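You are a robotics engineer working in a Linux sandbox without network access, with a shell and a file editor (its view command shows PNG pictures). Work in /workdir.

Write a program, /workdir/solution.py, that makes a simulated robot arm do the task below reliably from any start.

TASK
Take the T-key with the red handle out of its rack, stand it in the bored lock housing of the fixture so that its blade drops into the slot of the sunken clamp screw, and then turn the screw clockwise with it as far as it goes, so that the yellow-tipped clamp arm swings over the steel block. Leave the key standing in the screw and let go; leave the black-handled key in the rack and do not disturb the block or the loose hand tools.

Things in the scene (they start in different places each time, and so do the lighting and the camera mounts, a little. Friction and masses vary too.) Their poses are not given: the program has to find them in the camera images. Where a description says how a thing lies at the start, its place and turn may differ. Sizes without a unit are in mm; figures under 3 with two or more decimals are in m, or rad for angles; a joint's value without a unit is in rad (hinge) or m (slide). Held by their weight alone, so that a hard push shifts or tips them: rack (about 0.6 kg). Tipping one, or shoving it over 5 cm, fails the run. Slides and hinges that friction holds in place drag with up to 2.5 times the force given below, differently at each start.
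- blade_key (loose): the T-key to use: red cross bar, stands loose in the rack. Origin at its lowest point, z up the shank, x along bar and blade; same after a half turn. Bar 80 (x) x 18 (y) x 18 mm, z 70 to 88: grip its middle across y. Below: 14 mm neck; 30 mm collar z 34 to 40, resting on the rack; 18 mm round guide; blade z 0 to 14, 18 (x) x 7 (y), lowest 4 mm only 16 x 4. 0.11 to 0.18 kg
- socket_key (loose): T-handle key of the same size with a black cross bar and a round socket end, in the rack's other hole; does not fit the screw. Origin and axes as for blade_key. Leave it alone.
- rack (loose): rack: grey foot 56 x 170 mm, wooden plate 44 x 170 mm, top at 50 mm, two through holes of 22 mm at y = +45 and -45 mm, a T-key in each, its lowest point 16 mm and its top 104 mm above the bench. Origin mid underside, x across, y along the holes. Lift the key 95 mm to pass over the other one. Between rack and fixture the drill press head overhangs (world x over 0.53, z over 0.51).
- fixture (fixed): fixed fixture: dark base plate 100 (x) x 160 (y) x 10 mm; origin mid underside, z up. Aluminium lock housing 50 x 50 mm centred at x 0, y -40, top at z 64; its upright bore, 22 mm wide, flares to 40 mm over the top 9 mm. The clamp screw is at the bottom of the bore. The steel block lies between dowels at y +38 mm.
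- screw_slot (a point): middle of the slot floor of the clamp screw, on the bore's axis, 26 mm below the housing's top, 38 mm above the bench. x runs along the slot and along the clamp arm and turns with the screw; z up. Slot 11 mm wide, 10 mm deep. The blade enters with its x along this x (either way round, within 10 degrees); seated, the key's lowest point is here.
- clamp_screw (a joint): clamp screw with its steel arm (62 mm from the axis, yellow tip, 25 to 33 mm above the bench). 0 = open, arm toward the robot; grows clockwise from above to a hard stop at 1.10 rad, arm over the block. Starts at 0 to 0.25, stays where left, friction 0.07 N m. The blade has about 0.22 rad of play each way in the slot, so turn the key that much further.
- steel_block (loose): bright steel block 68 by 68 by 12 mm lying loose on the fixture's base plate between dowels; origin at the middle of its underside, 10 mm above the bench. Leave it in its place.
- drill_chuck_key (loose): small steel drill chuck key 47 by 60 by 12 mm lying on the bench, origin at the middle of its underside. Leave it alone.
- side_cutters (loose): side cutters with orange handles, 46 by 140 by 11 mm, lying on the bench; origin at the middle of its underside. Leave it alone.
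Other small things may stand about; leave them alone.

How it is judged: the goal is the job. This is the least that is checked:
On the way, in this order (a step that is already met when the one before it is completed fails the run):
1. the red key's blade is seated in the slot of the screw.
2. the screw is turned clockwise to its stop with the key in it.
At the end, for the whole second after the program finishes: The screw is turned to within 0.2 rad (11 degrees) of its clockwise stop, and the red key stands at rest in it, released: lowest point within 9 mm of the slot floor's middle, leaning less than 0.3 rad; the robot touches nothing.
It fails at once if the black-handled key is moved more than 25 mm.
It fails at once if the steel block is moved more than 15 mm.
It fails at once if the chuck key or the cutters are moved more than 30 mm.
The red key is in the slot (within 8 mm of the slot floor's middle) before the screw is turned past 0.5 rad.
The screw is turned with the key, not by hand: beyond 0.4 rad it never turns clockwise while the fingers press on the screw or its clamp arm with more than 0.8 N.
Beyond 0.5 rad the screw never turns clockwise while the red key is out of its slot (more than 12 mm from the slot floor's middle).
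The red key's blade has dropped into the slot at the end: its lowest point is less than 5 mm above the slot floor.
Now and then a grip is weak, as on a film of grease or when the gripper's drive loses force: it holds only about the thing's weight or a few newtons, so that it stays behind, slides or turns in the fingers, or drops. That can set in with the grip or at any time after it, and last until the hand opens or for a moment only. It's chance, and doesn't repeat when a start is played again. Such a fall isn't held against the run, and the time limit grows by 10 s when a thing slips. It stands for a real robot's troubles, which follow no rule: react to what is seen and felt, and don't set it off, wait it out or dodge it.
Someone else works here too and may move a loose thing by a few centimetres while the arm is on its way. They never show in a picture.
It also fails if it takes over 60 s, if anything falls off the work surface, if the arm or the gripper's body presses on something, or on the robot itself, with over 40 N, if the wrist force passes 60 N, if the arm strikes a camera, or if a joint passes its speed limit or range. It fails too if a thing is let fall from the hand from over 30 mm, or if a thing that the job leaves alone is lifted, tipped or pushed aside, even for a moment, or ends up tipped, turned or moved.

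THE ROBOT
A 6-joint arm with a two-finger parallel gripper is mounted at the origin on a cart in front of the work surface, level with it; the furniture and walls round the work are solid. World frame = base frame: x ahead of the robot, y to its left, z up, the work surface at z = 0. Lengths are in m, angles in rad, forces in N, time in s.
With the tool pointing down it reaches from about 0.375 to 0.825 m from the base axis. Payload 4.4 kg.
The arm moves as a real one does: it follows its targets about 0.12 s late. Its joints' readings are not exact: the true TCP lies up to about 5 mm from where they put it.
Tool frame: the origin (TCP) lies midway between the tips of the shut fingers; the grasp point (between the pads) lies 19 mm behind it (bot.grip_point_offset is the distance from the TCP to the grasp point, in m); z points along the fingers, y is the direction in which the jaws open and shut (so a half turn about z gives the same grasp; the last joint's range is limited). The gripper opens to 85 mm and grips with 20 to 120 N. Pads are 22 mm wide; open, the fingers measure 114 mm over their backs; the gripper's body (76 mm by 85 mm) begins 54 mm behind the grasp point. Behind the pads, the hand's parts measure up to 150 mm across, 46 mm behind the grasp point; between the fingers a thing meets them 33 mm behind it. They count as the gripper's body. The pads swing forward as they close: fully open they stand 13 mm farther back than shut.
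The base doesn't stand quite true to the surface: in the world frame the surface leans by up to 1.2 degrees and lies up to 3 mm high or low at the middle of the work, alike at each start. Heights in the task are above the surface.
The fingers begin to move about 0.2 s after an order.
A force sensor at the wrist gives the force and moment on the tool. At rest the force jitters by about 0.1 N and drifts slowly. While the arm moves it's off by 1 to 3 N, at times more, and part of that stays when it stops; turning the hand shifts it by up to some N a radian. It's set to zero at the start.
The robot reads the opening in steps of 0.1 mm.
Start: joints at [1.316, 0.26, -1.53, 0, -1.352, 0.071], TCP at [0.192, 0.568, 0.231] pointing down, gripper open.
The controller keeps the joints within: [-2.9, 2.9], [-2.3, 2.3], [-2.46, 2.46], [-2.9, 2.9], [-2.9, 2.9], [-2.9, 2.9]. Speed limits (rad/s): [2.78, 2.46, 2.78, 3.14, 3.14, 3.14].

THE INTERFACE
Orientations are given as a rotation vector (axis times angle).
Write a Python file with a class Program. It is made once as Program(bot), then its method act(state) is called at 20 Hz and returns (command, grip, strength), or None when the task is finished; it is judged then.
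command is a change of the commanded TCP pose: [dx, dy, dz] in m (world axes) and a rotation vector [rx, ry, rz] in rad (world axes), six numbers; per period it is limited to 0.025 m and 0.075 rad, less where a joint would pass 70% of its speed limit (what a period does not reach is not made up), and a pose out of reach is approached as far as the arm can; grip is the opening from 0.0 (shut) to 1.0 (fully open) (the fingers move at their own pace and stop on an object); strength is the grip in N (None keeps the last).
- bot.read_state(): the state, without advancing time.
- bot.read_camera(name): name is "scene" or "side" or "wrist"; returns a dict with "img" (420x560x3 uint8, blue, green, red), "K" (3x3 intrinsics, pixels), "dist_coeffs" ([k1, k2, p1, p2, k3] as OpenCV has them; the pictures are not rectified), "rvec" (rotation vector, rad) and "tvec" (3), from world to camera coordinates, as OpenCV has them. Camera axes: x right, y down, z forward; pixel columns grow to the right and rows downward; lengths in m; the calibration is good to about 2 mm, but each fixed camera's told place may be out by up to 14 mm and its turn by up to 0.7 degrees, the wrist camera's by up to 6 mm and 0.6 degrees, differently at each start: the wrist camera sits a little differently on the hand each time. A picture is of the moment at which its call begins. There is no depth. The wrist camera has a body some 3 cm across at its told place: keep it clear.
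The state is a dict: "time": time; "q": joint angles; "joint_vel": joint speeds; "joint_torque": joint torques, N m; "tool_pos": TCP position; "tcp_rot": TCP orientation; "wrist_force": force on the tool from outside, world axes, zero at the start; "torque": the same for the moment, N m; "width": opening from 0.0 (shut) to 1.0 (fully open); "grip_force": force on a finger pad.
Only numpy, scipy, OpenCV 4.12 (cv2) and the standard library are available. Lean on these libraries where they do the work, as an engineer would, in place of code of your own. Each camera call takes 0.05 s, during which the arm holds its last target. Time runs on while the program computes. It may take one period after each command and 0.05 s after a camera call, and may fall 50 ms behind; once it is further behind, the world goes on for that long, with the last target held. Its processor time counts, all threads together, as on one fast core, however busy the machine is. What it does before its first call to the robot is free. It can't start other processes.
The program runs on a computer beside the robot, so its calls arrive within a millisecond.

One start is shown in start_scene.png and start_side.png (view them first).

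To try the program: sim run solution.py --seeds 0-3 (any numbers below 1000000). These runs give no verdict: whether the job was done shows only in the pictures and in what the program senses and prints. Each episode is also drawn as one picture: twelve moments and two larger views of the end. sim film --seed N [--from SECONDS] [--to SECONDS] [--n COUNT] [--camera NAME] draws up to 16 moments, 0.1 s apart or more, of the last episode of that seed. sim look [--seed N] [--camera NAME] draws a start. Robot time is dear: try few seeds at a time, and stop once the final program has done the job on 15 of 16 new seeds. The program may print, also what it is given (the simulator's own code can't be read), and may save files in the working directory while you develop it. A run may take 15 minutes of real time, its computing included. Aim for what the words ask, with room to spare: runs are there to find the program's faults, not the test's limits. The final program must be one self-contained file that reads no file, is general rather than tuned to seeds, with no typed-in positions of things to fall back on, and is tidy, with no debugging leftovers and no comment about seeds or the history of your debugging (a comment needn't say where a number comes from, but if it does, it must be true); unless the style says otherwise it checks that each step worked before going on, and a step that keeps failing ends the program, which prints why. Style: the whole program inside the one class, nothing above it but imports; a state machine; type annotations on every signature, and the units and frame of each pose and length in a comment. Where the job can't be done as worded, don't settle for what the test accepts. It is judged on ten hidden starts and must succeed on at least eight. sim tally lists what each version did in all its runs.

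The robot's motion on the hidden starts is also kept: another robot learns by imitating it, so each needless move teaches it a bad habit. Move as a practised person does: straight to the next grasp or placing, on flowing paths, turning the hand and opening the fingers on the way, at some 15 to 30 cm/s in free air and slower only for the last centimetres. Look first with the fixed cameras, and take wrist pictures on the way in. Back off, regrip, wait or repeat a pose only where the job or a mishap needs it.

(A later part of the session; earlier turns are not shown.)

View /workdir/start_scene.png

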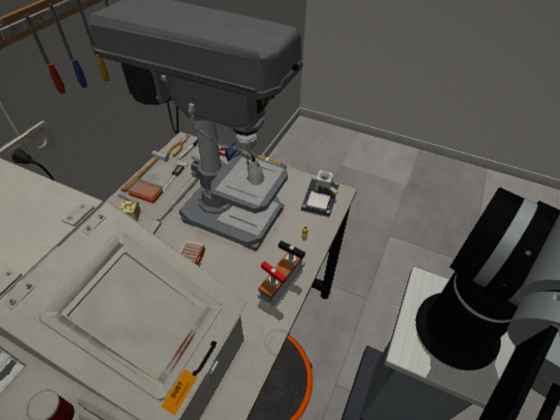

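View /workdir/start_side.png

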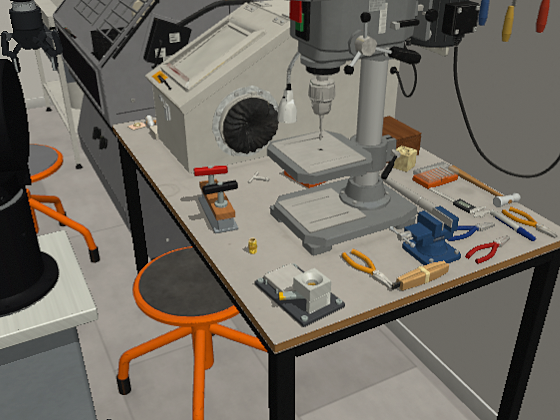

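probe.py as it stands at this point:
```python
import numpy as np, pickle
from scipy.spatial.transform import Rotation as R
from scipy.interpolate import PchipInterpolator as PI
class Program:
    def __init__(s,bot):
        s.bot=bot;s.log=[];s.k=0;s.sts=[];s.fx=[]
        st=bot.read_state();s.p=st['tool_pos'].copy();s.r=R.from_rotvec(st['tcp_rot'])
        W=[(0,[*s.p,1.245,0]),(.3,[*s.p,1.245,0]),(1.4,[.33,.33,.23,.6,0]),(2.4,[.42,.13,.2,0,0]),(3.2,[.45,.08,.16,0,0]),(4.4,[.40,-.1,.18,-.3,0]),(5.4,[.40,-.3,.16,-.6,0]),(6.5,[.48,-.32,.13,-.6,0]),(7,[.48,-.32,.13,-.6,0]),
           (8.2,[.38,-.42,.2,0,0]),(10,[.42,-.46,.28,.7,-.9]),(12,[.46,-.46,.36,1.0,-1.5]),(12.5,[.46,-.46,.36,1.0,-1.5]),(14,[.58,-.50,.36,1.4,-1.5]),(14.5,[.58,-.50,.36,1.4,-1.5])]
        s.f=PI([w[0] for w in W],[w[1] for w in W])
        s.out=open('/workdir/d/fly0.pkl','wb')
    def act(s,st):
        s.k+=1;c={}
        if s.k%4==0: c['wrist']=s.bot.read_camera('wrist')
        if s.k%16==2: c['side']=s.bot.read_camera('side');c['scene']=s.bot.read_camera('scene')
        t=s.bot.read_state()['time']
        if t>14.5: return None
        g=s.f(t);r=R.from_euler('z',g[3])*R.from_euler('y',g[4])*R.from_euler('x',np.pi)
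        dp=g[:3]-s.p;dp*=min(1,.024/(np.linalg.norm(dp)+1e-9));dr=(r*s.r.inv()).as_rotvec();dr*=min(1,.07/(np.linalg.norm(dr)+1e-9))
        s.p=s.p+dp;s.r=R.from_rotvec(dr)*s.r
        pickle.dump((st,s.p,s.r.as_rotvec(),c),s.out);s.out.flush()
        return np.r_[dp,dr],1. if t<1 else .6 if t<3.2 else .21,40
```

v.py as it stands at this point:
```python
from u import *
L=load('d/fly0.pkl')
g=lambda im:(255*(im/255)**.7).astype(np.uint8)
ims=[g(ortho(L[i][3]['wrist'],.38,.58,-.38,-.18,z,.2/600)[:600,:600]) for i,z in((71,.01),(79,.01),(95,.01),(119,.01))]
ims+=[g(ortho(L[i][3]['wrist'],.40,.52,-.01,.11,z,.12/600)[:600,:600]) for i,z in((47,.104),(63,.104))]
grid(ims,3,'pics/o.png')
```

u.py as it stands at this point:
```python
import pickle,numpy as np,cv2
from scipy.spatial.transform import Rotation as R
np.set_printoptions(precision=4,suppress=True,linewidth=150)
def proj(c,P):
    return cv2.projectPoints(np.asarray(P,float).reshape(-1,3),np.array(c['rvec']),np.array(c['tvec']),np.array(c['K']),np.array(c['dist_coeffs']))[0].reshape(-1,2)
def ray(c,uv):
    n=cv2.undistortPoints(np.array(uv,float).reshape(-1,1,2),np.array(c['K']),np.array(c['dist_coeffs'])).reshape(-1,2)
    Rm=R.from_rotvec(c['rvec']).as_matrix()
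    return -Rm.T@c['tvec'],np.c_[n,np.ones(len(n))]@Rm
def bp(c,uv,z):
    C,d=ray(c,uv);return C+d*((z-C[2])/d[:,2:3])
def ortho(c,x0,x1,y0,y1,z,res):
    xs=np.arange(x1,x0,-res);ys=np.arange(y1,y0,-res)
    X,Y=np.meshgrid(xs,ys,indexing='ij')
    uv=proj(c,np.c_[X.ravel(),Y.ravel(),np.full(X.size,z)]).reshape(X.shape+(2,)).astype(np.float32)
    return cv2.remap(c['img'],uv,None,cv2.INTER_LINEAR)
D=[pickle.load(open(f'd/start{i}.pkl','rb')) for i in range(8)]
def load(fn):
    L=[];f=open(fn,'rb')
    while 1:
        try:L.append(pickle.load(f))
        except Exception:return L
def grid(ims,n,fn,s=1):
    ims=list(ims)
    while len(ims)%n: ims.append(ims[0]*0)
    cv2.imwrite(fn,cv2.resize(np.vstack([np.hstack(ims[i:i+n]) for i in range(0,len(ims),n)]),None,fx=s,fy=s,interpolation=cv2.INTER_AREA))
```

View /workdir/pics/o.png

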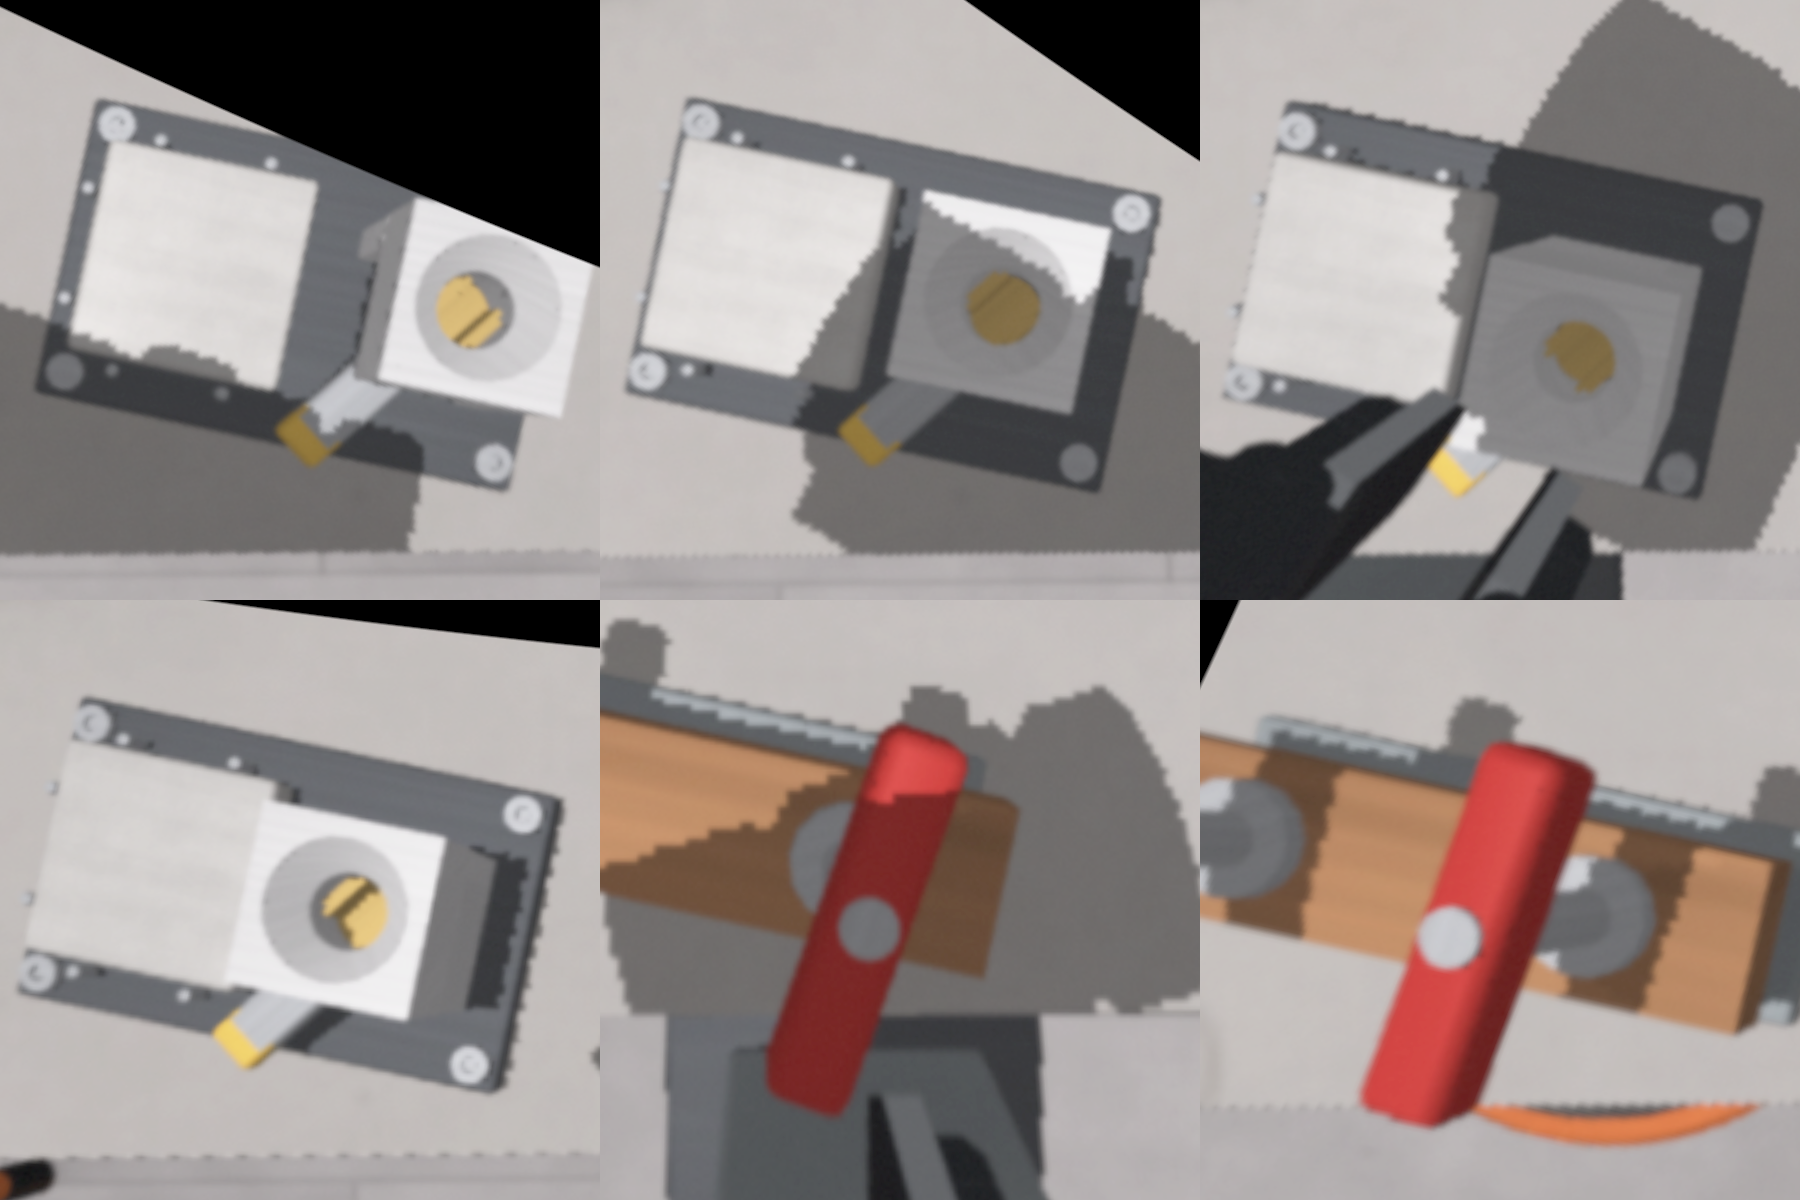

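```bash
cd /workdir; cat > probe.py <<'E'
import numpy as np, pickle
class Program:
    def __init__(s,bot): s.bot=bot
    def act(s,st):
        d={n:s.bot.read_camera(n) for n in ("scene","side","wrist")};d['st']=st
        fn='/workdir/d/s%d.pkl'%(int(abs(d['scene']['tvec'][0])*1e7)%100000)
        pickle.dump(d,open(fn,'wb'));print(fn)
E
i=8; for f in $(sim run probe.py --seeds 8-23 | grep pkl); do mv $f d/start$i.pkl; i=$((i+1)); done
sed -i 's/for i in range(8)\]/for i in range(24)]/' u.py
cat > per.py <<'E'
import itertools
from typing import Any, Callable, Optional

import cv2
import numpy as np
from scipy.ndimage import map_coordinates
from scipy.optimize import least_squares
from scipy.spatial.transform import Rotation


class Program:
    BAR_HALF = np.array([0.040, 0.009, 0.009])
    BAR_ROUND = 0.0035
    def __init__(self,bot):
        self.bot=bot;self.maps={};self.mount=np.eye(4)
#BEGIN
    # ------------------------------------------------------------------ geometry

    @staticmethod
    def pose(params: np.ndarray) -> np.ndarray:
        """4x4 pose from [x, y, z (m), yaw, pitch, roll (rad)], in the frame of the parameters."""
        out = np.eye(4)
        out[:3, :3] = Rotation.from_euler("ZYX", params[3:]).as_matrix()
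        out[:3, 3] = params[:3]
        return out

    @staticmethod
    def apply(pose: np.ndarray, points: np.ndarray) -> np.ndarray:
        """Points (m) given in a pose's own frame, expressed in its parent frame."""
        return points @ pose[:3, :3].T + pose[:3, 3]

    @staticmethod
    def wrap(angle: float, period: float = 2 * np.pi) -> float:
        """The angle (rad) brought within half a period of zero."""
        return (angle + period / 2) % period - period / 2

    def project(self, view: dict, points: np.ndarray) -> np.ndarray:
        """Pixels of world points (m)."""
        scaled = self.apply(view["P"], points)
        return scaled[..., :2] / scaled[..., 2:]

    @staticmethod
    def on_plane(view: dict, pixels: np.ndarray, height: float) -> np.ndarray:
        """World points (m) at which the pixels' rays meet the plane z = height (m)."""
        rays = np.c_[pixels, np.ones(len(pixels))] @ np.linalg.inv(view["P"][:, :3]).T
        return view["eye"] + rays * (height - view["eye"][2]) / rays[:, 2:]

    @staticmethod
    def rectangle(half_x: float, half_y: float, y: float, z: float) -> np.ndarray:
        """Corners (m) of a level rectangle centred at (0, y, z), anticlockwise from above."""
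        return np.array([[1, -1, 0], [1, 1, 0], [-1, 1, 0], [-1, -1, 0]]) * [half_x, half_y, 0] + [0, y, z]

    # ------------------------------------------------------------------ pictures

    def look(self, name: str) -> dict:
        """Take a picture. "P" maps world points (m) to its pixels; "eye" is the camera's place (world, m)."""
        shot = self.bot.read_camera(name)
        intrinsics = np.asarray(shot["K"], float)
        if name not in self.maps:
            self.maps[name] = cv2.initUndistortRectifyMap(
                intrinsics, np.asarray(shot["dist_coeffs"], float), None, intrinsics,
                shot["img"].shape[1::-1], cv2.CV_16SC2)
        to_camera = np.eye(4)
        to_camera[:3, :3] = Rotation.from_rotvec(shot["rvec"]).as_matrix()
        to_camera[:3, 3] = shot["tvec"]
        if name == "wrist":
            to_camera = self.mount @ to_camera
        image = cv2.remap(shot["img"], *self.maps[name], cv2.INTER_LINEAR, borderMode=cv2.BORDER_REPLICATE)
        # On a log scale an edge has the same contrast in light and in shadow.
        shade = np.log(cv2.cvtColor(image, cv2.COLOR_BGR2GRAY).astype(np.float32) + 8)
        return {"image": image, "shade": shade, "to_camera": to_camera, "K": intrinsics,
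                "P": intrinsics @ to_camera[:3], "eye": np.linalg.inv(to_camera)[:3, 3]}

    def edge_samples(self, view: dict, starts: np.ndarray, ends: np.ndarray) -> tuple[np.ndarray, np.ndarray]:
        """Pixels and unit normals of short edge pieces (world, m); a normal points to its piece's right."""
        pixels = self.project(view, starts)
        along = self.project(view, ends) - pixels
        along /= np.linalg.norm(along, axis=1, keepdims=True)
        return pixels, np.c_[-along[:, 1], along[:, 0]]

    @staticmethod
    def snap(view: dict, pixels: np.ndarray, normals: np.ndarray, reach: int) -> tuple[np.ndarray, np.ndarray]:
        """Move each pixel along its normal, by up to reach px, onto a dark-to-bright edge; flag those found."""
        steps = np.arange(-reach - 2, reach + 2.5, 0.5)
        line = pixels[:, None] + normals[:, None] * steps[:, None]
        profile = map_coordinates(view["shade"], [line[..., 1], line[..., 0]], order=1, cval=np.nan)
        inside = np.isfinite(profile).all(axis=1)
        profile = np.nan_to_num(profile)
        rise = profile[:, 4:] - profile[:, :-4]
        best = rise.argmax(axis=1)
        found = inside & (rise.max(axis=1) > 0.12) & (best > 0) & (best < rise.shape[1] - 1)
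        middles = steps[1:] - 0.25
        weight = np.maximum(np.diff(np.exp(profile)), 1e-6) ** 2 * (abs(middles - steps[best + 2, None]) < 2)
        return pixels + normals * (weight @ middles / weight.sum(axis=1))[:, None], found

    @staticmethod
    def pieces(lines: list[tuple[np.ndarray, np.ndarray]], spacing: float) -> tuple[np.ndarray, np.ndarray]:
        """Cut straight lines (m) into pieces about spacing (m) long; gives their starts and ends."""
        cuts = [np.linspace(a, b, int(np.linalg.norm(b - a) / spacing) + 3)[1:] for a, b in lines]
        return np.vstack([c[:-1] for c in cuts]), np.vstack([c[1:] for c in cuts])

    def fit_edges(self, view: dict, model: tuple[np.ndarray, np.ndarray], guess: np.ndarray,
                  spread: np.ndarray, reaches: tuple[int, ...]) -> tuple[np.ndarray, float]:
        """Pose parameters (m, rad) that lay a model's edges, bright to their right, on the picture's edges.

        spread is the doubt in each guessed parameter. Also gives the share of the model that fits.
        """
        params, share = guess, 0.0
        for reach in reaches:
            pose = self.pose(params)
            pixels, normals = self.edge_samples(view, self.apply(pose, model[0]), self.apply(pose, model[1]))
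            seen, found = self.snap(view, pixels, normals, reach)

            def misfit(trial: np.ndarray) -> np.ndarray:
                gaps = self.project(view, self.apply(self.pose(trial), model[0][found])) - seen[found]
                return np.r_[(gaps * normals[found]).sum(axis=1), 0.5 * (trial - guess) / spread]

            fit = least_squares(misfit, params, x_scale=spread, loss="cauchy", f_scale=0.25 * reach, max_nfev=6)
            params, share = fit.x, np.sum(abs(fit.fun[:-6]) < 1.0) / len(found)
        return params, share

    def calibrate_wrist(self, tool: np.ndarray) -> bool:
        """Find how the wrist camera really sits, from the outlines of the open pads; tool is the TCP's world pose."""
        view = self.look("wrist")
        tool_to_camera = view["to_camera"] @ tool
        view["P"] = view["K"] @ tool_to_camera[:3]  # from here on in the tool frame (m)
        lines = []
        for side in (-1, 1):
            x, y, z = 0.011, side * self.OPENING / 2, -0.013
            chain = np.array([[x, y + side * 0.006, z], [x, y, z], [-x, y, z], [-x, y, z - 0.015]])[::side]
            lines += list(zip(chain, chain[1:]))
        model = self.pieces(lines, 0.001)
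        pixels, normals = self.edge_samples(view, *model)
        shifts = np.mgrid[-24:25, -24:25].reshape(2, -1).T
        bright, dark = (np.rint(pixels + k * normals).astype(int) + shifts[:, None] for k in (1.5, -1.5))
        contrast = view["shade"][bright[..., 1], bright[..., 0]] - view["shade"][dark[..., 1], dark[..., 0]]
        shift = shifts[np.clip(contrast, 0, 0.8).sum(axis=1).argmax()]
        depth = self.apply(tool_to_camera, model[0])[:, 2].mean()
        guess = np.r_[tool_to_camera[:2, :3].T @ shift * depth / view["K"][0, 0], 0, 0, 0]
        params, share = self.fit_edges(view, model, guess, np.array([0.005] * 3 + [0.005, 0.001, 0.001]), (7, 3, 2))
        self.dbg=(params,share,view,self.apply(self.pose(params),model[0]))#DBG
        if share > 0.6:
            self.mount = tool_to_camera @ self.pose(params) @ np.linalg.inv(tool_to_camera) @ self.mount
        return share > 0.6

    # ------------------------------------------------------------------ finding the key

    @staticmethod
    def red_outlines(view: dict) -> list[np.ndarray]:
        """Outlines (px) of the red patches in a picture, the largest first."""
        hsv = cv2.cvtColor(view["image"], cv2.COLOR_BGR2HSV)
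        mask = cv2.inRange(hsv, (0, 135, 30), (5, 255, 255)) | cv2.inRange(hsv, (172, 135, 30), (180, 255, 255))
        mask = cv2.morphologyEx(mask, cv2.MORPH_CLOSE, np.ones((5, 5), np.uint8))
        outlines = cv2.findContours(mask, cv2.RETR_EXTERNAL, cv2.CHAIN_APPROX_NONE)[0]
        outlines = sorted((o for o in outlines if cv2.contourArea(o) > 30), key=cv2.contourArea, reverse=True)
        return [o[:, 0].astype(float) for o in outlines]

    def bar_misfit(self, view: dict, extent: np.ndarray, bar: np.ndarray) -> np.ndarray:
        """How far (px) a bar at this world pose overreaches a patch's extent in each compass direction."""
        corners = self.apply(bar, self.SIGNS * (self.BAR_HALF - self.BAR_ROUND))
        local = self.apply(view["to_camera"], corners)
        slant = np.sqrt(1 + (local[:, :2] / local[:, 2:] @ self.COMPASS) ** 2)
        rounding = self.BAR_ROUND * view["K"][0, 0] / local[:, 2:] * slant
        return (self.project(view, corners) @ self.COMPASS + rounding).max(axis=0) - extent

    def extent(self, outline: np.ndarray) -> np.ndarray:
        """How far (px) an outline reaches in each compass direction."""
        return (outline @ self.COMPASS).max(axis=0)

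    def fit_bar(self, sightings: list[tuple[dict, np.ndarray]], height: float,
                spread: np.ndarray) -> tuple[np.ndarray, float]:
        """World pose parameters (m, rad) of a bar, about level at this height (m), seen as (view, outline) pairs.

        Also gives the misfit (px).
        """
        points = self.on_plane(*sightings[0], height)
        along = np.linalg.eigh(np.cov(points[:, :2].T))[1][:, 1]
        guess = np.r_[points.mean(axis=0), self.wrap(np.arctan2(along[1], along[0]), np.pi), 0, 0]
        extents = [(view, self.extent(outline)) for view, outline in sightings]

        def misfit(trial: np.ndarray) -> np.ndarray:
            bar = self.pose(trial)
            return np.concatenate([self.bar_misfit(*seen, bar) for seen in extents] + [(trial - guess) / spread])

        fit = least_squares(misfit, guess, x_scale=[0.01] * 3 + [0.1] * 3, max_nfev=10)
        return fit.x, float(np.sqrt(np.mean(fit.fun[:-6] ** 2)))

    def find_bars(self, view: dict, height: float, doubt: float) -> list[tuple[np.ndarray, float]]:
        """Red bars within reach at a height (m) known to within doubt (m), as (world pose parameters, misfit)."""
        bars = []
        for outline in self.red_outlines(view):
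            points = self.on_plane(view, outline, height)[:, :2].astype(np.float32)
            middle, radius = cv2.minEnclosingCircle(points)
            if 0.03 < radius < 0.06 and 0.33 < np.hypot(*middle) < 0.83:
                bars.append(self.fit_bar([(view, outline)], height, np.array([1, 1, doubt, 10, 0.005, 0.005])))
        return sorted((bar for bar in bars if bar[1] < 2.0), key=lambda bar: bar[1])

    # ------------------------------------------------------------------ finding the fixture

    def fixture_edges(self, view: dict, params: np.ndarray, spacing: float) -> tuple[np.ndarray, np.ndarray]:
        """Pieces (fixture frame, m) of the outlines of plate, block and housing, as this view would see them."""
        eye = self.apply(np.linalg.inv(self.pose(params)), view["eye"])
        starts, ends, covers = [], [], []
        for half_x, half_y, y, low, high, bright in self.FIXTURE_BOXES:
            corners = np.vstack([self.rectangle(half_x, half_y, y, z) for z in (low, high)])
            flat = ((corners - eye)[:, :2] / (eye[2] - corners[:, 2:])).astype(np.float32)
            hull = cv2.convexHull(flat, clockwise=bright, returnPoints=False)[:, 0]
            start, end = self.pieces(list(zip(corners[hull], corners[np.roll(hull, -1)])), spacing)
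            rays = (start - eye)[:, :2] / (eye[2] - start[:, 2:])
            shown = [all(cv2.pointPolygonTest(cover, ray, True) < -0.004 for cover in covers) for ray in rays]
            starts.append(start[shown])
            ends.append(end[shown])
            covers.append(flat[hull])
        return np.vstack(starts), np.vstack(ends)

    def search_fixture(self, view: dict, centre: np.ndarray, reach: float,
                       yaws: np.ndarray) -> tuple[np.ndarray, float]:
        """Best world pose parameters (m, rad) of the fixture within reach (m) of centre (world x, y), and its score."""
        cell = 0.002  # m per pixel of a plan view at the height of the plate's top
        margin, free = 90, int(reach / cell)
        corner = centre - (margin + free) * cell
        plan_to_world = np.array([[cell, 0, corner[0]], [0, cell, corner[1]], [0, 0, 0.01], [0, 0, 1]])
        plan = cv2.warpPerspective(view["shade"], view["P"] @ plan_to_world, (2 * (margin + free) + 1,) * 2,
                                   flags=cv2.INTER_LINEAR | cv2.WARP_INVERSE_MAP, borderMode=cv2.BORDER_REPLICATE)
        windows = np.lib.stride_tricks.sliding_window_view(plan, (2 * free + 1,) * 2)
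        best = (np.zeros(6), -1.0)
        for yaw in yaws:
            params = np.r_[centre, 0, yaw, 0, 0]
            starts, ends = (self.on_plane(view, self.project(view, self.apply(self.pose(params), points)), 0.01)
                            for points in self.fixture_edges(view, params, 0.012))
            normals = np.cross(ends - starts, [0, 0, 1])[:, :2]
            normals /= np.linalg.norm(normals, axis=1, keepdims=True)
            cells = (starts[:, :2] - centre) / cell + margin
            bright, dark = (np.clip(np.rint(cells + k * normals), 0, 2 * margin).astype(int) for k in (1.7, -1.7))
            contrast = windows[bright[:, 1], bright[:, 0]] - windows[dark[:, 1], dark[:, 0]]
            _, score, _, place = cv2.minMaxLoc(np.clip(contrast / 0.5, -1, 1).mean(axis=0))
            if score > best[1]:
                best = (np.r_[centre + (np.array(place) - free) * cell, 0, yaw, 0, 0], score)
        return best

    @staticmethod
    def yellow_mask(view: dict) -> np.ndarray:
        """Mask of the pixels that are as yellow as the clamp arm's tip."""
        return cv2.inRange(cv2.cvtColor(view["image"], cv2.COLOR_BGR2HSV), (17, 130, 50), (34, 255, 255))

    def find_fixture(self, views: list[dict]) -> Optional[list[np.ndarray]]:
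        """World pose parameters (m, rad) of the fixture in each fixed view, sought round yellow spots both see."""
        spots = [self.on_plane(view, cv2.connectedComponentsWithStats(self.yellow_mask(view))[3][1:], 0.03)[:, :2]
                 for view in views]
        best, best_score, tried = None, 0.3, []
        for pair in itertools.product(*spots):
            if (np.linalg.norm(pair[0] - pair[1]) > 0.08 or not 0.33 < np.linalg.norm(pair[0]) < 0.83
                    or any(np.linalg.norm(np.subtract(pair, other)) < 0.03 for other in tried)):
                continue
            tried.append(pair)
            first, score = self.search_fixture(views[0], pair[0], 0.09, np.arange(-0.8, 0.81, 0.08))
            if score > best_score:
                second, other = self.search_fixture(views[1], first[:2], 0.08, first[3] + np.array([-0.05, 0, 0.05]))
                if other > 0.3:
                    best, best_score = [first, second], score
            self.dbg2.append(round(score,2))#DBG
        return best

    def arm_heading(self, view: dict, params: np.ndarray) -> Optional[float]:
        """Heading (rad, fixture frame) of the clamp arm, if the whole of its yellow tip shows."""
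        pixels = cv2.findNonZero(self.yellow_mask(view))
        if pixels is None:
            return None
        points = self.on_plane(view, pixels[:, 0], params[2] + 0.031)
        points = self.apply(np.linalg.inv(self.pose(params)), points) - self.SLOT
        radius, heading = np.hypot(points[:, 0], points[:, 1]), np.arctan2(points[:, 1], points[:, 0]) % (2 * np.pi)
        heading = heading[(abs(radius - 0.058) < 0.010) & (abs(heading - 2.2) < 1.3)]
        if len(heading) < 5 or not 0.16 < np.ptp(heading) < 0.5:
            return None
        return float(np.mean(np.percentile(heading, [10, 90])))
#END
    SIGNS = np.array(list(itertools.product((-1, 1), repeat=3)))
    COMPASS = np.array([np.cos(np.arange(48) * np.pi / 24), np.sin(np.arange(48) * np.pi / 24)])
    OPENING=.085
    SLOT=np.array([0,-.04,.038])
    FIXTURE_BOXES = ((0.025, 0.025, -0.040, 0.010, 0.064, True),(0.034, 0.034, 0.038, 0.010, 0.022, True),(0.050, 0.080, 0.0, 0.0, 0.010, False))
E
cat > t.py <<'E'
from u import *
import time
from per import Program
class B:
    def read_camera(s,n): return s.d[n]
def tool(st):
    T=np.eye(4);T[:3,:3]=R.from_rotvec(st['tcp_rot']).as_matrix();T[:3,3]=st['tool_pos'];return T
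def draw(p,v,pts,s,size):
    uv=p.project(v,pts);c=(uv.min(0)+uv.max(0))/2
    M=np.array([[s,0,size[0]/2-s*c[0]],[0,s,size[1]/2-s*c[1]]]);im=cv2.warpAffine(v['image'],M,size)
    for q in uv@M[:,:2].T+M[:,2]: cv2.circle(im,(int(q[0]*16),int(q[1]*16)),14,(0,255,0),-1,cv2.LINE_AA,4)
    return im
if __name__=='__main__':
  ims=[];cal=[]
  for i,d in enumerate(D):
    b=B();b.d=d;p=Program(b);p.dbg2=[];t0=time.process_time()
    p.calibrate_wrist(tool(d['st']));t1=time.process_time();cal.append(p.dbg[0])
    vs=[p.look(n) for n in('scene','side')]
    bars=[p.find_bars(v,.095,.001) for v in vs];t2=time.process_time()
    f=p.find_fixture(vs);t3=time.process_time()
    print(i,(p.dbg[0]*1000).round(1),round(p.dbg[1],2),'t',np.round([t1-t0,t2-t1,t3-t2],2),[[(b[0][[0,1,3]].round(3).tolist(),round(b[1],1)) for b in bb] for bb in bars])
    g=[p.fit_edges(v,p.fixture_edges(v,x,.005),x,np.array([.01,.01,.001,.1,.001,.001]),(3,2)) for v,x in zip(vs,f)]
    print('     ',p.dbg2,[(p.apply(p.pose(x),p.SLOT)[:2].round(3),round(x[3],2),round(s,2),p.arm_heading(v,x)) for v,(x,s) in zip(vs,g)].__repr__().replace('np.float64','').replace('array',''))
    if i==0:p0=p;x=np.mean(f,0)
    if i<3: ims+=[draw(p,p.dbg[2],p.dbg[3],1.8,(480,360))]+[draw(p,v,p.apply(p.pose(y),p.fixture_edges(v,y,.005)[0]),4,(480,360)) for v,(y,s) in zip(vs,g)]
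  print(np.mean(cal,0)*1e3,np.std(cal,0)*1e3)
  L=load('d/fly0.pkl');p=p0
  for i in range(23,130,4):
    p.bot.d=L[i][3];v=p.look('wrist');t0=time.process_time()
    if i<68: print(i,p.find_bars(v,.095,.02),time.process_time()-t0)
    if i>58:
      t0=time.process_time()
      y,sc=p.search_fixture(v,x[:2],.04,x[3]+np.array([-.06,0,.06]))
      m=p.fixture_edges(v,y,.004);y,sh=p.fit_edges(v,m,y,np.array([.01,.01,.005,.1,.01,.01]),(6,3,2))
      print(i,round(sc,2),round(sh,2),p.apply(p.pose(y),p.SLOT),y[3:],p.arm_heading(v,y),round(time.process_time()-t0,3))
      if i%8==7 and i<115: ims.append(draw(p,v,p.apply(p.pose(y),m[0]),1.8,(480,360)))
  grid(ims,4,'pics/o.png')
E
OMP_NUM_THREADS=1 python3 t.py
```

View /workdir/pics/o.png

```text
0 [-2.4  3.  -3.9 -6.6  0.   0.1] 0.81 t [0.02 0.02 0.66] [[([0.451, 0.057, -0.37], 0.8)], [([0.453, 0.052, -0.388], 1.0)]]
      [0.17, 0.17, 0.17, 0.17, 0.17, 0.17, 0.17, 0.17, 0.17, 0.61, 0.61, 0.29, 0.61, 0.61, 0.61, 0.61, 0.61, 0.61, 0.32] [(([ 0.467, -0.327]), (-0.22), (0.7), 2.4871505523796533), (([ 0.477, -0.314]), (-0.22), (0.66), 2.554254307059402)]
1 [-1.5 -2.9 -2.7 -5.4  0.   0.1] 0.81 t [0.02 0.02 0.29] [[([0.48, 0.095, 0.055], 0.9)], [([0.475, 0.065, 0.109], 1.0)]]
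      [0.19, 0.19, 0.19, 0.19, 0.63, 0.63, 0.6, 0.6] [(([ 0.533, -0.277]), (0.24), (0.67), 2.3884490506113885), (([ 0.537, -0.278]), (0.24), (0.57), 2.4709576143544587)]
2 [-3.6  2.1 -1.   7.   0.  -0.2] 0.82 t [0.02 0.02 0.53] [[([0.447, 0.057, -0.098], 1.0)], [([0.466, 0.058, 0.038], 0.8)]]
      [0.22, 0.22, 0.22, 0.22, 0.21, 0.21, 0.21, 0.21, 0.66, 0.66, 0.66, 0.66, 0.66, 0.37] [(([ 0.486, -0.322]), (-0.14), (0.72), 2.622466630091261), (([ 0.503, -0.306]), (-0.14), (0.56), 2.6883999162163033)]
3 [ 1.2  1.3 -4.4 -2.5  0.   0.1] 0.81 t [0.02 0.02 0.72] [[([0.499, 0.094, 0.086], 0.8)], [([0.496, 0.07, 0.214], 0.9)]]
      [0.18, 0.18, 0.18, 0.18, 0.18, 0.18, 0.18, 0.18, 0.18, 0.18, 0.6, 0.6, 0.6, 0.59, 0.59, 0.59, 0.59, 0.59, 0.38] [(([ 0.476, -0.339]), (-0.04), (0.71), 2.4717198485917002), (([ 0.435, -0.269]), (-0.03), (0.3), None)]
4 [ 1.7  1.2  2.9 -7.8  0.   0.1] 0.82 t [0.02 0.02 0.4 ] [[([0.493, 0.085, -0.03], 0.9)], [([0.49, 0.081, 0.054], 1.0)]]
      [0.18, 0.18, 0.18, 0.18, 0.18, 0.18, 0.61, 0.56, 0.59, 0.59, 0.39] [(([ 0.528, -0.347]), (-0.11), (0.66), 2.6065335300575265), (([ 0.525, -0.346]), (-0.13), (0.68), 2.648933962600477)]
5 [5.  2.6 0.7 3.2 0.  0. ] 0.8 t [0.02 0.02 0.37] [[([0.513, 0.112, 0.115], 0.9)], [([0.503, 0.133, 0.174], 0.5)]]
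      [0.2, 0.2, 0.2, 0.2, 0.2, 0.36, 0.36, 0.63, 0.63, 0.39] [(([ 0.51 , -0.347]), (0.0), (0.74), 2.4511570015014787), (([ 0.498, -0.321]), (-0.0), (0.66), 2.4852622730821112)]
6 [-8.4 -2.7  6.9 -0.6  0.   0. ] 0.48 t [0.01 0.02 0.5 ] [[([0.505, -0.005, 0.253], 1.0)], [([0.505, 0.014, 0.312], 0.7)]]
      [0.18, 0.18, 0.18, 0.18, 0.18, 0.18, 0.18, 0.64, 0.64, 0.6, 0.6, 0.6, 0.6, 0.33] [(([ 0.512, -0.33 ]), (-0.05), (0.72), 2.546661195030642), (([ 0.508, -0.324]), (-0.06), (0.61), 2.6213412256697888)]
7 [ 0.6 -0.5 -3.1 -4.   0.1  0. ] 0.78 t [0.02 0.02 0.4 ] [[([0.467, 0.079, -0.129], 1.0)], [([0.473, 0.083, -0.001], 0.9)]]
      [0.61, 0.61, 0.61, 0.35, 0.59, 0.59, 0.59, 0.59, 0.59, 0.59, 0.38] [(([ 0.466, -0.329]), (-0.13), (0.64), 2.516547935722569), (([ 0.477, -0.315]), (-0.12), (0.56), 2.5951306374097065)]
8 [-0.5 -0.8 -2.9  7.2 -0.  -0.2] 0.78 t [0.02 0.02 0.24] [[([0.493, 0.057, -0.271], 0.7)], [([0.479, 0.042, -0.233], 0.9)]]
      [0.31, 0.31, 0.66, 0.66, 0.66, 0.39] [(([ 0.475, -0.342]), (-0.02), (0.73), 2.520227133441125), (([ 0.464, -0.344]), (-0.02), (0.67), 2.592423827116667)]
9 [ 0.6  3.6 -3.2  1.5  0.  -0. ] 0.82 t [0.01 0.02 0.33] [[([0.466, 0.043, -0.132], 1.0)], [([0.459, 0.04, 0.034], 1.0)]]
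      [0.22, 0.22, 0.22, 0.58, 0.58, 0.53, 0.53, 0.4, 0.39] [(([ 0.522, -0.311]), (0.09), (0.66), 2.602294325427698), (([ 0.518, -0.308]), (0.11), (0.57), 2.6860916737030274)]
10 [-2.7 -2.6  0.9 -6.6  0.   0.2] 0.82 t [0.02 0.02 0.53] [[([0.478, 0.14, 0.092], 0.8)], [([0.478, 0.16, 0.16], 0.8)]]
      [0.17, 0.17, 0.17, 0.17, 0.17, 0.17, 0.17, 0.26, 0.26, 0.26, 0.26, 0.59, 0.59, 0.27] [(([ 0.506, -0.339]), (-0.15), (0.71), 2.4928022594810018), (([ 0.51 , -0.316]), (-0.14), (0.68), 2.539529133422489)]
11 [-4.   2.9  0.3  6.4  0.  -0.2] 0.81 t [0.02 0.02 0.93] [[([0.504, -0.031, -0.365], 0.7)], [([0.518, -0.003, -0.281], 0.6)]]
      [0.2, 0.2, 0.2, 0.2, 0.19, 0.19, 0.19, 0.29, 0.29, 0.29, 0.29, 0.29, 0.29, 0.29, 0.29, 0.63, 0.63, 0.63, 0.63, 0.66, 0.66, 0.33, 0.33] [(([ 0.489, -0.335]), (-0.27), (0.73), 2.651927584008023), (([ 0.506, -0.305]), (-0.27), (0.54), 2.7376216195373138)]
12 [-5.8 -5.1  7.4  2.4  0.   0. ] 0.47 t [0.02 0.02 0.8 ] [[([0.471, 0.007, -0.033], 1.1)], [([0.456, 0.02, 0.078], 0.9)]]
      [0.19, 0.19, 0.19, 0.19, 0.19, 0.19, 0.19, 0.19, 0.19, 0.6, 0.6, 0.6, 0.58, 0.58, 0.58, 0.58, 0.58, 0.58, 0.42] [(([ 0.475, -0.329]), (-0.11), (0.67), 2.599425390908392), (([ 0.465, -0.305]), (-0.1), (0.63), 2.688428275859589)]
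13 [ -1.1   4.3  -4.3 -12.3  -0.    0.1] 0.73 t [0.02 0.02 0.63] [[([0.496, 0.003, 0.018], 0.9)], [([0.498, 0.011, 0.109], 1.0)]]
      [0.18, 0.18, 0.18, 0.18, 0.18, 0.18, 0.18, 0.63, 0.63, 0.63, 0.63, 0.61, 0.61, 0.61, 0.34] [(([ 0.495, -0.331]), (-0.23), (0.7), 2.552906196868669), (([ 0.501, -0.322]), (-0.22), (0.66), 2.6173092683271637)]
14 [-1.8  2.5 -2.8 -1.3  0.   0.1] 0.8 t [0.02 0.02 0.41] [[([0.472, 0.162, -0.176], 1.2)], [([0.46, 0.13, -0.095], 0.9)]]
      [0.17, 0.17, 0.17, 0.17, 0.17, 0.65, 0.65, 0.63, 0.63, 0.31] [(([ 0.502, -0.28 ]), (0.14), (0.68), 2.637356619839572), (([ 0.505, -0.277]), (0.15), (0.61), 2.706541511730011)]
15 [-0.6 -4.2 -5.5 -1.4 -0.1  0.1] 0.59 t [0.02 0.02 0.62] [[([0.479, 0.133, -0.115], 1.0)], [([0.486, 0.118, 0.009], 0.9)]]
      [0.25, 0.25, 0.25, 0.25, 0.25, 0.25, 0.25, 0.61, 0.61, 0.59, 0.59, 0.59, 0.59, 0.59, 0.3] [(([ 0.473, -0.316]), (-0.15), (0.61), 2.428730183482444), (([ 0.485, -0.301]), (-0.15), (0.61), 2.547031588127406)]
16 [ -4.1   0.3  -4.9 -12.4  -0.1   0.1] 0.72 t [0.02 0.02 0.66] [[([0.5, 0.046, 0.141], 1.3)], [([0.505, 0.025, 0.222], 0.7)]]
      [0.27, 0.27, 0.27, 0.26, 0.26, 0.26, 0.58, 0.58, 0.57, 0.57, 0.57, 0.57, 0.57, 0.35] [(([ 0.498, -0.326]), (-0.17), (0.63), 2.5009256974926286), (([ 0.505, -0.335]), (-0.16), (0.59), 2.5863898207998943)]
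17 [-4.   2.9  5.8 -2.4  0.  -0. ] 0.5 t [0.02 0.02 0.43] [[([0.475, 0.108, -0.109], 0.6)], [([0.451, 0.087, -0.043], 0.8)]]
      [0.2, 0.2, 0.2, 0.2, 0.2, 0.19, 0.68, 0.68, 0.68, 0.43] [(([ 0.516, -0.321]), (-0.01), (0.76), 2.431192737183414), (([ 0.492, -0.326]), (-0.03), (0.72), 2.5094319378328493)]
18 [-4.2  2.1 -5.9 -9.9 -0.   0.2] 0.7 t [0.02 0.02 0.59] [[([0.454, 0.067, -0.109], 1.2)], [([0.456, 0.089, -0.05], 0.6)]]
      [0.19, 0.19, 0.19, 0.19, 0.19, 0.19, 0.58, 0.58, 0.58, 0.58, 0.57, 0.57, 0.34] [(([ 0.483, -0.338]), (-0.16), (0.67), 2.516456156038113), (([ 0.487, -0.31 ]), (-0.14), (0.63), 2.554739489979658)]
19 [-0.6 -1.9 -1.7  6.3  0.  -0.1] 0.81 t [0.02 0.02 0.75] [[([0.466, 0.102, 0.015], 1.0)], [([0.475, 0.095, 0.093], 1.0)]]
      [0.21, 0.21, 0.21, 0.21, 0.21, 0.21, 0.64, 0.64, 0.64, 0.64, 0.65, 0.65, 0.65, 0.65, 0.65, 0.65, 0.43, 0.43, 0.43] [(([ 0.481, -0.329]), (-0.18), (0.71), 2.4981344676959814), (([ 0.493, -0.323]), (-0.19), (0.74), 2.5828253943527812)]
20 [ 1.   1.4 -4.1 -2.4  0.  -0. ] 0.81 t [0.02 0.02 0.68] [[([0.473, 0.018, -0.096], 0.8)], [([0.469, 0.017, 0.006], 0.8)]]
      [0.18, 0.18, 0.18, 0.18, 0.18, 0.18, 0.18, 0.18, 0.32, 0.67, 0.67, 0.65, 0.65, 0.65, 0.65, 0.65, 0.33] [(([ 0.463, -0.331]), (-0.07), (0.72), 2.626357340991146), (([ 0.472, -0.303]), (-0.06), (0.69), 2.7347275411833856)]
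21 [ 2.6  1.4 -3.1  1.9  0.  -0.1] 0.8 t [0.02 0.02 0.61] [[([0.512, 0.004, 0.191], 0.9)], [([0.491, -0.012, 0.261], 1.2)]]
      [0.24, 0.24, 0.24, 0.24, 0.24, 0.24, 0.24, 0.59, 0.61, 0.61, 0.61, 0.6, 0.6, 0.43] [(([ 0.533, -0.332]), (-0.11), (0.61), 2.5929120301319637), (([ 0.522, -0.329]), (-0.12), (0.61), 2.67994010623626)]
22 [-1.5  1.9 -0.1 -2.8 -0.  -0. ] 0.83 t [0.02 0.02 0.59] [[([0.475, 0.145, -0.136], 1.2)], [([0.495, 0.154, -0.082], 0.7)]]
      [0.24, 0.24, 0.24, 0.24, 0.22, 0.22, 0.22, 0.58, 0.58, 0.3, 0.59, 0.32, 0.32] [(([ 0.482, -0.309]), (0.01), (0.67), 2.508905835463999), (([ 0.502, -0.305]), (0.02), (0.66), 2.54684214427522)]
23 [-2.   1.8 -6.5 -9.8 -0.   0.1] 0.68 t [0.02 0.02 0.61] [[([0.434, 0.026, -0.102], 0.6)], [([0.429, 0.019, -0.049], 0.8)]]
      [0.17, 0.17, 0.17, 0.17, 0.17, 0.24, 0.72, 0.72, 0.25, 0.24, 0.25, 0.7, 0.7, 0.3] [(([ 0.463, -0.306]), (-0.13), (0.78), 2.456794228637321), (([ 0.462, -0.305]), (-0.11), (0.74), 2.532690648856318)]
[-1.5148  0.6065 -1.4803 -2.1856  0.0149  0.0207] [2.845  2.5335 3.8291 5.8128 0.0319 0.1118]
23 [] 0.0020626499999991665
27 [] 0.005347952000001044
31 [(array([ 0.4564,  0.0514,  0.0783, -0.3465,  0.0008, -0.0012]), 0.651895191215186)] 0.004249221000000247
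35 [(array([ 0.4553,  0.0553,  0.0784, -0.3521,  0.0004, -0.0017]), 0.6596566344642504)] 0.004593371000000346
39 [(array([ 0.455 ,  0.0578,  0.0831, -0.3503, -0.0001, -0.002 ]), 0.6996224247542702)] 0.004591201000000211
43 [(array([ 0.4547,  0.0579,  0.084 , -0.3503, -0.0004, -0.0013]), 0.5028534660353791)] 0.004568640999998763
47 [(array([ 0.4545,  0.0582,  0.0847, -0.3545, -0.0001, -0.0013]), 0.44658043513692003)] 0.00485164500000046
51 [(array([ 0.4543,  0.0592,  0.0845, -0.3506, -0.    , -0.0006]), 0.4602240852554572)] 0.00467474200000062
55 [(array([ 0.4544,  0.0619,  0.082 , -0.3477, -0.    ,  0.0004]), 0.42670416477793455)] 0.004405720999999474
59 [(array([ 0.4549,  0.0641,  0.0827, -0.3499,  0.    ,  0.0017]), 0.5629328707654958)] 0.004415661999999543
59 0.65 0.31 [ 0.4751 -0.3216  0.0355] [-0.2121  0.0005 -0.0005] None 0.015
63 [(array([ 0.4558,  0.0662,  0.0839, -0.3473,  0.0013,  0.0008]), 0.49988490735758173)] 0.005262461999999246
63 0.54 0.38 [ 0.4752 -0.3212  0.0325] [-0.2171  0.0125  0.0527] 2.4935079442848433 0.017
67 [] 0.005067810999999978
67 0.48 0.33 [ 0.4763 -0.3194  0.0353] [-0.2183  0.0384 -0.0028] 2.501510661029581 0.017
71 0.63 0.6 [ 0.4768 -0.3183  0.0369] [-0.2157  0.0328  0.009 ] 2.499652196648844 0.016
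75 0.81 0.86 [ 0.4767 -0.3173  0.0381] [-0.2165  0.0155 -0.0027] 2.5031588775391675 0.018
79 0.81 0.88 [ 0.4769 -0.3166  0.0395] [-0.2174  0.0116 -0.0092] 2.508684594912692 0.016
83 0.8 0.85 [ 0.4769 -0.3162  0.0403] [-0.2181  0.0063 -0.0159] 2.522199453451594 0.017
87 0.76 0.92 [ 0.4767 -0.317   0.0397] [-0.2183  0.0033 -0.0084] 2.5058292340934534 0.014
91 0.73 0.87 [ 0.4765 -0.3167  0.0397] [-0.2165 -0.0044 -0.0117] 2.502203503124276 0.015
95 0.65 0.72 [ 0.4764 -0.3169  0.0398] [-0.2161 -0.0017 -0.0132] 2.5137323724939806 0.016
99 0.62 0.68 [ 0.4762 -0.3169  0.04  ] [-0.2166 -0.0041 -0.0138] 2.498819511079872 0.016
103 0.62 0.67 [ 0.4763 -0.3169  0.04  ] [-0.2166 -0.0029 -0.0137] 2.499832796306438 0.016
107 0.73 0.71 [ 0.4762 -0.3168  0.0397] [-0.2168 -0.0037 -0.0131] 2.5465099815467047 0.014
111 0.72 0.79 [ 0.4761 -0.3163  0.0398] [-0.2164 -0.0099 -0.0086] 2.5039929286004563 0.015
115 0.73 0.76 [ 0.4765 -0.3155  0.0406] [-0.2176 -0.0019 -0.0134] 2.5109016028326403 0.015
119 0.71 0.74 [ 0.4767 -0.3152  0.0412] [-0.2179  0.0103 -0.0177] 2.513037022822182 0.016
123 0.7 0.72 [ 0.4765 -0.3151  0.0415] [-0.2181  0.0108 -0.0168] 2.5108503227228827 0.015
127 0.68 0.71 [ 0.4765 -0.3149  0.0415] [-0.2176  0.0115 -0.0156] 2.5075126825189074 0.014
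```

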